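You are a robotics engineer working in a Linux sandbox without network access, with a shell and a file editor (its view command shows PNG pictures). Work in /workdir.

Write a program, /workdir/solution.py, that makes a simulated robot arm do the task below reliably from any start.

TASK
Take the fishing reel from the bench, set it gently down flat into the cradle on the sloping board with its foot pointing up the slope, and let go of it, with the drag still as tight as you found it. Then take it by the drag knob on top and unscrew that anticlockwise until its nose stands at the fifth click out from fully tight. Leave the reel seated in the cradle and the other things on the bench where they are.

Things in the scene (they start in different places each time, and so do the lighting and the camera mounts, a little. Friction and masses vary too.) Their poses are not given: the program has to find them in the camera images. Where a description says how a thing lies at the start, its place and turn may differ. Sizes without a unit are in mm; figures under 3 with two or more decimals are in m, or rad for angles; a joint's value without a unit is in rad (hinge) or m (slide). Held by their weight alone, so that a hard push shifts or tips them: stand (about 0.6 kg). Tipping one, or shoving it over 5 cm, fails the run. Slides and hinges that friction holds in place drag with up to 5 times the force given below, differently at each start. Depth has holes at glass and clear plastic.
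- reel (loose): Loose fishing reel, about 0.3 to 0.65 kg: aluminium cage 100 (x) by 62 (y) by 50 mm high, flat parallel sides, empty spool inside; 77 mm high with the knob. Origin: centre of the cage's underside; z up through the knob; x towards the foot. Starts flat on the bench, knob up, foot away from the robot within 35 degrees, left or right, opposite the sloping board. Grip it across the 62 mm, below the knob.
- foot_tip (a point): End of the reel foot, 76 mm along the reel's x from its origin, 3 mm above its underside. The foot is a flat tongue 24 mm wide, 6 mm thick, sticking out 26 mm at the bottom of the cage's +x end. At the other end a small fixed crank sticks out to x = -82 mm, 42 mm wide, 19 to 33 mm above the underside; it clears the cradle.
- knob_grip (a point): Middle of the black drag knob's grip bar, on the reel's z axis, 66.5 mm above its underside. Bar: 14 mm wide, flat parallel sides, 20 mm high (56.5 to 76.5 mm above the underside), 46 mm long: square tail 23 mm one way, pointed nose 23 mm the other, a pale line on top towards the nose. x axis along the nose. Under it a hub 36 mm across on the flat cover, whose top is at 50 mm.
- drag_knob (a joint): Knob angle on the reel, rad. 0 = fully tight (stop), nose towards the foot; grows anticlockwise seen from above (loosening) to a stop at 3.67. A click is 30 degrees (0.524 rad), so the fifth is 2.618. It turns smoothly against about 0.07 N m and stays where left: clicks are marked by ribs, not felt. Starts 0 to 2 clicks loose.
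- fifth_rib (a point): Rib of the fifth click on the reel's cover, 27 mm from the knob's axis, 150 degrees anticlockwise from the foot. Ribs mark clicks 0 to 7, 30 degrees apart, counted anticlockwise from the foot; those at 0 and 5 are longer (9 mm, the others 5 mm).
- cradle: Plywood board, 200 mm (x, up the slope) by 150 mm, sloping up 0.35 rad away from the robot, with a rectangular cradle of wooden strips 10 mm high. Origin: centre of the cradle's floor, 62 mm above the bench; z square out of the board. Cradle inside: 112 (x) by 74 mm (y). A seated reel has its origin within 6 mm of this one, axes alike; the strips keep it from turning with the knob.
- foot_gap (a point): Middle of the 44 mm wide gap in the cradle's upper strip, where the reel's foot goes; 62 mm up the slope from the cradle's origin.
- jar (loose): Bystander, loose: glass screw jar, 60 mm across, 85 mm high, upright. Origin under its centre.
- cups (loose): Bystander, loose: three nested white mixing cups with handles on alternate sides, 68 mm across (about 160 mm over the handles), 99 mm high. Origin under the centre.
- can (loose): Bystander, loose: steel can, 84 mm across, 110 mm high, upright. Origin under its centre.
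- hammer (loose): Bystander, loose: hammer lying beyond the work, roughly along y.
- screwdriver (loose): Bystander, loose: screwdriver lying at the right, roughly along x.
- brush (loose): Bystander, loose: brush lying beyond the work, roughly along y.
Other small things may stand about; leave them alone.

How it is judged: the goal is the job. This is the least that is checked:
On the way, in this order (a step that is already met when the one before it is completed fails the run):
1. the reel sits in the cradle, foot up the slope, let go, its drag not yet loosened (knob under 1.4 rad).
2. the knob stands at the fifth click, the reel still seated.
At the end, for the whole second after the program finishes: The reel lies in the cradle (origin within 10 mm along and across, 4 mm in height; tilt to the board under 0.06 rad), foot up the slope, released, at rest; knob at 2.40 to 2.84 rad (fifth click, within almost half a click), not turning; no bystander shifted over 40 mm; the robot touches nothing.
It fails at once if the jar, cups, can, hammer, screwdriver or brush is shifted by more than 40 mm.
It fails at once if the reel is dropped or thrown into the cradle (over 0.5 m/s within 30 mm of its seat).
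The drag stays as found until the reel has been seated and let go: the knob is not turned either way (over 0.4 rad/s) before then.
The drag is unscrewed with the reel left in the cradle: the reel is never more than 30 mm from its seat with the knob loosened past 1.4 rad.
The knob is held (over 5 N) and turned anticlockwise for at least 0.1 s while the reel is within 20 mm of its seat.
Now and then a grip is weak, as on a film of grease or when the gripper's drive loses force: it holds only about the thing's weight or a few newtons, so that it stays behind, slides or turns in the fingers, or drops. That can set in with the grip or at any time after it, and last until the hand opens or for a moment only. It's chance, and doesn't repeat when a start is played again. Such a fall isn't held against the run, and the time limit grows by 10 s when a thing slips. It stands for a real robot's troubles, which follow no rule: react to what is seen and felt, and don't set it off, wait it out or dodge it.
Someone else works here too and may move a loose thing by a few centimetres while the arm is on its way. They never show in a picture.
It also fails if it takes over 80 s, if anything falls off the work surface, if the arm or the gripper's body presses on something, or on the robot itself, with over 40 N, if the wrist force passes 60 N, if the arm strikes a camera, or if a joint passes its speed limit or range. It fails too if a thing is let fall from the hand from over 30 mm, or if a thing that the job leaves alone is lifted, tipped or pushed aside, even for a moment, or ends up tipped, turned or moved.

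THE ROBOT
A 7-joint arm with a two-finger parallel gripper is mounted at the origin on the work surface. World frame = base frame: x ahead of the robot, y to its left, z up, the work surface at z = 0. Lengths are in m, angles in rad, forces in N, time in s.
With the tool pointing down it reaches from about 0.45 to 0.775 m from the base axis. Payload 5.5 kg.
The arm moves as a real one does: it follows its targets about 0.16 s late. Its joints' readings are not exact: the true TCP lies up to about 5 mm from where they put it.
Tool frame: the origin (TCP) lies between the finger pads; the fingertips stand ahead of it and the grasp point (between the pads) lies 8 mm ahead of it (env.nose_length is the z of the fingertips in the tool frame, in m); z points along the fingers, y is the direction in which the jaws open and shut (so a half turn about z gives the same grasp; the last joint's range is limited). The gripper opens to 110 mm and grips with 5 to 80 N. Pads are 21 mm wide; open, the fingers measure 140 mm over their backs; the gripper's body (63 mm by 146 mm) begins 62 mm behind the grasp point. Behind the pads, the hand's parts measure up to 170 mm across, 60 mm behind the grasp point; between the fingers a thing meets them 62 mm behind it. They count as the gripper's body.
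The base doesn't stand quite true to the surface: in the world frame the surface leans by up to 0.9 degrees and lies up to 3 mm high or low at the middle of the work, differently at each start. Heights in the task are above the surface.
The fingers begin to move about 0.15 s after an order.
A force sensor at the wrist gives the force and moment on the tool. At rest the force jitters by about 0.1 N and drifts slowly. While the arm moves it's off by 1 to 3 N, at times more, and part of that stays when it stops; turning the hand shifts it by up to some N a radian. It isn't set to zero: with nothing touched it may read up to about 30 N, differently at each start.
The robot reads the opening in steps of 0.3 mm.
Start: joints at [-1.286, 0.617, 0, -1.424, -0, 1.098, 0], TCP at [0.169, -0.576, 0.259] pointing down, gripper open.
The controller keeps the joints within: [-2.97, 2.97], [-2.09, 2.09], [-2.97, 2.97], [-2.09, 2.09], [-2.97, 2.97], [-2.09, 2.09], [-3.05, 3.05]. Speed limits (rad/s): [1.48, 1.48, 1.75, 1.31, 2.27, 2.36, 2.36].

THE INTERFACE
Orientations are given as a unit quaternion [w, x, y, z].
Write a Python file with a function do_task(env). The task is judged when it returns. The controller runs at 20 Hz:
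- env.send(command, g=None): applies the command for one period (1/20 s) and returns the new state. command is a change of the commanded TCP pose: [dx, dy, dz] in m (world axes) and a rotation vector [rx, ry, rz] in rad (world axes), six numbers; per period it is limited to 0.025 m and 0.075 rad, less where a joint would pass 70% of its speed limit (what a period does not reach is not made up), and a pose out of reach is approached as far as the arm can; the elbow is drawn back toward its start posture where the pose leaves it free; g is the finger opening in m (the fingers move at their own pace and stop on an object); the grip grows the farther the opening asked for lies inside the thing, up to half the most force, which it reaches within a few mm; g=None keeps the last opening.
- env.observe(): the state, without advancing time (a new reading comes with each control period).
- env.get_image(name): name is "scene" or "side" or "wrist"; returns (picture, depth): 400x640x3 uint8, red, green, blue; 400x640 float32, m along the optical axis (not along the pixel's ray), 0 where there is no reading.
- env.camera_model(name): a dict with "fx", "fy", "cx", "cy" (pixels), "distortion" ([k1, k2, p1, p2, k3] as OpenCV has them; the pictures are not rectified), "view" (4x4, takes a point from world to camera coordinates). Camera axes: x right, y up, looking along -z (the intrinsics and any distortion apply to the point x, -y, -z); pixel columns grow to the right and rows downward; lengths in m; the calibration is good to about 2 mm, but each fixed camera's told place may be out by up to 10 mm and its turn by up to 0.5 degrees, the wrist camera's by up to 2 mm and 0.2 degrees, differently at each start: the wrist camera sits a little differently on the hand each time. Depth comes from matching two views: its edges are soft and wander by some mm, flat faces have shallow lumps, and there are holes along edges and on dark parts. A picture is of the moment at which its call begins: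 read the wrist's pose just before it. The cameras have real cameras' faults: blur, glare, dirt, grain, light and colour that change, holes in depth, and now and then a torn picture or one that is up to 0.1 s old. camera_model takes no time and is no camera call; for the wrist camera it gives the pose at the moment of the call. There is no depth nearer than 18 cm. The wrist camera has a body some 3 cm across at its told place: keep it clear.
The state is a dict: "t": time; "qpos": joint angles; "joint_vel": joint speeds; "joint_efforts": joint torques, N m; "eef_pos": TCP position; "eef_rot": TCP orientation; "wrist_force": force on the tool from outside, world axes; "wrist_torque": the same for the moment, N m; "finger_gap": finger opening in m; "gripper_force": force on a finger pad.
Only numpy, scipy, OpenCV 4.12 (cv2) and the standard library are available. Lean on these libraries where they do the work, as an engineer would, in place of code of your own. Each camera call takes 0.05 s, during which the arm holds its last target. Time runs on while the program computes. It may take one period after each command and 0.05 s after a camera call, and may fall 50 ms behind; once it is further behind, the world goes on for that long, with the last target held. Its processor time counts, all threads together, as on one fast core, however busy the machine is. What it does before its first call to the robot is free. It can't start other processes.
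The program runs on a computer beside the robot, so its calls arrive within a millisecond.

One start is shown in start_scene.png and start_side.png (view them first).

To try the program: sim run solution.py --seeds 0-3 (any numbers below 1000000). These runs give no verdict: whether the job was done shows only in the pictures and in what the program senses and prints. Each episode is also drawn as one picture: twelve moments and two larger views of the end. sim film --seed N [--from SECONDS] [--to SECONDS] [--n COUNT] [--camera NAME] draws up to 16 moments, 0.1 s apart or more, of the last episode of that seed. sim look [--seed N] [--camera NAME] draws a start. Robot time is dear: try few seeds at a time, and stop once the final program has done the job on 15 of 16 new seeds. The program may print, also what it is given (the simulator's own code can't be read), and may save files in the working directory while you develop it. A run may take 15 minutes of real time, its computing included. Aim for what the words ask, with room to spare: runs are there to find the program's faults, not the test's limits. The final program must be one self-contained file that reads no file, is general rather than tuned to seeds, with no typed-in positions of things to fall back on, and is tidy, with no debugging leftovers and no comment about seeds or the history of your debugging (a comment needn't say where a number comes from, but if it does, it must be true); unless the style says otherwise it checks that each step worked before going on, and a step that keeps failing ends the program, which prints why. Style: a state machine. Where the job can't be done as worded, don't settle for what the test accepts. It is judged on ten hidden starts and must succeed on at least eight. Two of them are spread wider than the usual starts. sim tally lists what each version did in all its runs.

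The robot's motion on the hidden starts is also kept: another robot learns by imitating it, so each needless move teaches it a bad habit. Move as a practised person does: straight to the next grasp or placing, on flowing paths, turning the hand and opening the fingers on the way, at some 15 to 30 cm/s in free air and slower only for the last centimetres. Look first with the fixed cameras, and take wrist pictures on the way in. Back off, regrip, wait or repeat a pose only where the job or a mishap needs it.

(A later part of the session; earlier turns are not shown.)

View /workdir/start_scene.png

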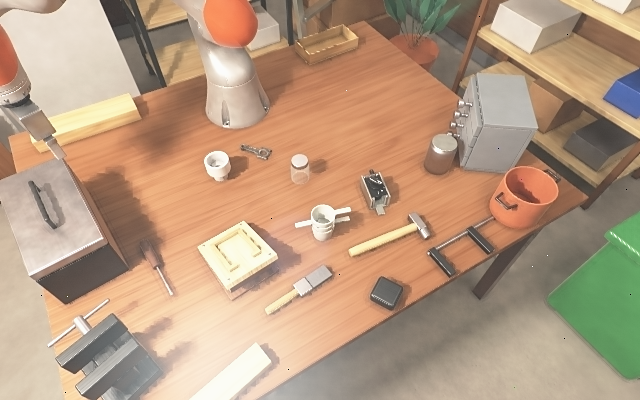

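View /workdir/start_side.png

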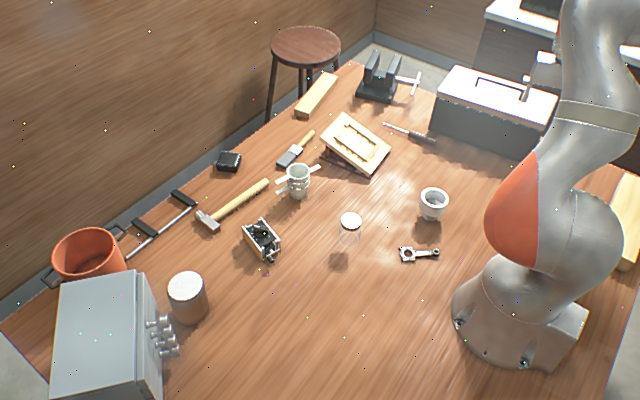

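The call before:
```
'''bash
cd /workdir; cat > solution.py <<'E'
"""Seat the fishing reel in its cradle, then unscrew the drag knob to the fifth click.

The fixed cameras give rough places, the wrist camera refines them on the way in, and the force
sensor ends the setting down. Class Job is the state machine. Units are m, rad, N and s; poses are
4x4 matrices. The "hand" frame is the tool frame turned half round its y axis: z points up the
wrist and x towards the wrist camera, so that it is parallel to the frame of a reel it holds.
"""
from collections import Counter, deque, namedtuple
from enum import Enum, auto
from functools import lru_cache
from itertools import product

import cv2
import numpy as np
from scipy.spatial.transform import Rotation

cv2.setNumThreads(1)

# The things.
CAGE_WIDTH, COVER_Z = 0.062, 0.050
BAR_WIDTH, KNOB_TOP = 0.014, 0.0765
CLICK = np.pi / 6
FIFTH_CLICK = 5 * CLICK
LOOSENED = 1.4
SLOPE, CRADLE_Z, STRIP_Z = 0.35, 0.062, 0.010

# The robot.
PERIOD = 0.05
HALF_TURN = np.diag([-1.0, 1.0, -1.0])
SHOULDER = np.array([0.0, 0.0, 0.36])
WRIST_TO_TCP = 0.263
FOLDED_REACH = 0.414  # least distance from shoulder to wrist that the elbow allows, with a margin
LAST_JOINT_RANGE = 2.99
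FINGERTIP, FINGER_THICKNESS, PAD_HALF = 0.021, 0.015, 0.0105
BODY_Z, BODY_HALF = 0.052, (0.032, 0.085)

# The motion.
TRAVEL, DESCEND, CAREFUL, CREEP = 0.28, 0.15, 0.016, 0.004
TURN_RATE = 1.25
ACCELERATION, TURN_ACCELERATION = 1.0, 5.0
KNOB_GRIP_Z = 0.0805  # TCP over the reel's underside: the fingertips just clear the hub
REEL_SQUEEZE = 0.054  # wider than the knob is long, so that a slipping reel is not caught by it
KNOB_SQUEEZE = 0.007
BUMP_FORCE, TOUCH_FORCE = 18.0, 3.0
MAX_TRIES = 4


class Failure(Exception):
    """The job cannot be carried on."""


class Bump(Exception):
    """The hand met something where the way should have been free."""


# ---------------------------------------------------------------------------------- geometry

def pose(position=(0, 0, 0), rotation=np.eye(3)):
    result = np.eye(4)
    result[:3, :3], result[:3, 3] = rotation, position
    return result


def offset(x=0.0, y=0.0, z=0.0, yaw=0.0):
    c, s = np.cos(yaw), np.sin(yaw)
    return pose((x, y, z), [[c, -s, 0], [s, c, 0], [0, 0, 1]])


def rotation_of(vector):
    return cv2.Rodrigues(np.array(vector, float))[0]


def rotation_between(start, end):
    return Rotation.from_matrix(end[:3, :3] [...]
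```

View /workdir/pics/all.png

```text
0 [605.0, -237.0, 0.0, -0.0, 0.0, 11.5] [528.0, 232.0, 0.0, -0.0, 0.0, -34.4] 0.21255415999999994
1 [633.0, 176.0, 0.0, -0.0, 0.0, -5.7] [619.0, -209.0, 0.0, -0.0, 0.0, 17.2] 0.18514011399999997
2 [577.0, -272.0, 0.0, -0.0, 0.0, -17.2] [535.0, 260.0, 0.0, -0.0, 0.0, -25.8] 0.173592478
3 [598.0, 183.0, 0.0, -0.0, 0.0, -5.7] [591.0, -195.0, 0.0, -0.0, 0.0, 17.2] 0.16050244199999986
4 [493.0, -125.0, 0.0, -0.0, 0.0, -11.5] [577.0, 197.0, 0.0, -0.0, 0.0, -51.6] 0.16636842799999996
5 [521.0, 204.0, 0.0, -0.0, 0.0, -22.9] [556.0, -244.0, 0.0, -0.0, 0.0, 8.6] 0.155238078
6 [500.0, -286.0, 0.0, -0.0, 0.0, 0.0] [521.0, 309.0, 0.0, -0.0, 0.0, -17.2] 0.160750092
7 [472.0, 267.0, 0.0, -0.0, 0.0, 11.5] [472.0, -104.0, 0.0, -0.0, 0.0, -8.6] 0.15008055399999987
([585.3, 198.6, 3.3, 0.4, 0.1, -46.3], (np.float64(0.5788146091064275), np.float64(0.9668874172185431)))
([585.1, 198.2, 3.3, 0.3, 0.2, -46.3], (np.float64(0.595312788199363), np.float64(0.9869281045751634)))
([584.9, 198.3, 3.2, 0.4, 0.2, -46.5], (np.float64(0.6062987940308134), np.float64(0.9295774647887324)))
([584.7, 198.5, 3.1, 0.2, 0.2, -46.4], (np.float64(0.5503044929632536), np.float64(0.9463087248322147)))
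[497.8, -119.0, 66.5, -3.9, -19.4, -11.3]
[498.2, -119.1, 66.7, -3.8, -19.5, -11.3]
([556.6, -242.1, -1.1, 0.9, -0.4, -0.3], (np.float64(1.0082306288126506), np.float64(0.935064935064935)))
([556.4, -242.2, -1.5, 0.9, -0.3, -0.4], (np.float64(1.0243736796450373), np.float64(0.9084967320261438)))
([556.4, -242.3, -1.7, 0.9, -0.4, -0.4], (np.float64(1.0332345062490338), np.float64(0.9054054054054054)))
([556.5, -242.2, -1.4, 0.7, -0.4, -0.3], (np.float64(1.0143437933836406), np.float64(0.9090909090909091)))
[518.7, 206.1, 66.0, -4.3, -19.4, -16.2]
[518.8, 206.1, 65.7, -4.3, -19.4, -15.5]
0 ([556.5, -242.1, -1.0, 1.0, -0.2, -0.2], [5.7, 5.6, -250.0, 1.0, -0.2, 1.0], array([1.02, 0.94]))  [0.008 0.091 0.   ] [-0.4 -9.9 -1.4]
1 ([556.2, -242.1, -1.3, 0.9, -0.2, -0.4], [0.2, 1.4, -225.5, 0.9, -0.2, -0.1], array([1.  , 0.94]))  [0.014 0.088 0.   ] [ -0.3 -10.6   0.7]
2 ([556.5, -242.2, -1.6, 0.9, -0.3, -0.4], [0.3, 1.4, -174.6, 0.9, -0.3, -0.1], array([1.03, 0.9 ]))  [0.007 0.088 0.   ] [  0.  -11.3   1.2]
3 ([555.8, -242.8, -2.6, 0.4, 0.1, -0.3], [-0.3, 0.8, -116.2, 0.4, 0.2, 0.0], array([1.03, 0.96]))  [0.012 0.007 0.   ] [ -2.2 -11.3  -0.8]
4 ([555.6, -243.0, -3.0, 0.5, 0.2, -0.0], [0.0, 0.4, -47.0, 0.5, 0.2, 0.3], array([1.03, 0.97]))  [0.007 0.006 0.   ] [ -0.9 -10.6  -1. ]
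5 ([555.6, -242.0, -3.5, 0.5, -0.1, -0.2], [0.0, 1.4, -47.3, 0.5, -0.1, 0.1], array([1.03, 0.96]))  [0.007 0.006 0.   ] [ -0.7 -10.6  -1. ]
6 ([555.8, -242.3, 121.2, 0.4, 0.2, -0.2], [-0.2, 1.3, -47.6, 0.4, 0.2, 0.1], array([1.03, 0.87]))  [0.011 0.006 0.   ] [-0.7 -9.6 -2.4]
7 ([518.6, 16.9, 144.3, -1.4, -10.9, -9.0], [-0.2, 1.3, -47.3, 0.4, 0.3, -0.0], array([1.03, 0.83])) [520.6, 201.2, 67.1, -4.6, -19.5, -13.4] [0.007 0.022 0.054] [-3.5 -8.7 -5.7]
8 ([504.3, 113.7, 145.8, -2.5, -15.0, -12.2], [-0.2, 1.3, -47.4, 0.4, 0.2, 0.0], array([1.03, 0.76])) [519.1, 204.5, 66.5, -4.4, -19.5, -16.2] [0.007 0.021 0.053] [-2.8 -9.2 -6.9]
9 ([493.0, 185.4, 147.1, -3.4, -17.8, -14.6], [-0.6, 1.3, -47.4, 0.4, 0.5, 0.1], array([1.03, 0.7 ])) [518.1, 206.4, 66.4, -4.2, -19.0, -15.5] [0.008 0.021 0.054] [-2.5 -7.9 -7.6]
10 ([488.9, 214.6, 147.1, -3.9, -19.3, -15.8], [-0.6, 1.4, -48.1, 0.4, 0.2, -0.0], array([1.03, 0.65])) [517.6, 207.5, 65.4, -4.2, -19.3, -16.2] [0.008 0.022 0.055] [-2.9 -8.6 -7.1]
11 ([490.8, 214.3, 141.9, -3.8, -19.1, -15.7], [-0.6, 1.3, -47.9, 0.4, 0.4, 0.1], array([1.03, 0.74])) [517.7, 207.5, 65.4, -4.2, -19.3, -16.2] [0.007 0.022 0.055] [-3.8 -9.1 -4.3]
12 ([513.6, 209.2, 77.0, -3.9, -19.1, -15.9], [-0.6, 1.5, -47.9, 0.4, 0.4, -0.2], array([1.03, 0.72])) [517.4, 207.6, 66.2, -3.1, -19.4, -16.0] [0.007 0.022 0.055] [-3.3 -8.9 -7.1]
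13 ([519.3, 208.7, 62.6, -3.7, -18.7, -16.1], [-1.0, 1.7, -47.4, 0.4, 0.9, -0.4], array([1.03, 0.78])) None [0.007 0.023 0.002] [-14.2  -8.4  36.6]
14 ([512.7, 209.8, 61.3, -4.4, -18.0, -16.0], [-7.1, 1.3, -45.6, -0.5, 1.3, -0.1], array([1.03, 0.78])) None [0.011 0.019 0.002] [-3.  -9.2 -3.2]
15 None [513.0, 210.6, 65.6, -0.4, -20.0, -2.7] [0.007 0.021 0.056] [ -2.1 -12.5  -2.5]
16 ([511.8, 202.3, 60.0, -4.4, -18.7, -13.4], [-8.5, 2.0, -83.6, 0.4, 0.6, -54.8], array([1.03, 0.55])) [512.8, 204.8, 67.8, -4.8, -19.2, -8.4] [0.012 0.021 0.057] [ -2.7 -12.4  -4.4]
17 None None [0.007 0.019 0.056] [ -0.9 -15.8   8.9]
18 ([520.3, 195.0, 63.4, -3.5, -19.4, 5.9], [-9.1, 7.2, -83.8, -0.6, -0.6, -128.5], array([2.5, 0.6])) None [0.012 0.02  0.056] [  2.7 -12.3  -0.8]
19 ([520.9, 203.6, 63.0, 4.6, -20.0, 9.4], [-3.3, 0.8, -173.5, -6.6, -5.8, -126.4], array([2.05, 0.84])) None [0.008 0.221 0.055] [  2.9 -12.3  -0.6]
```

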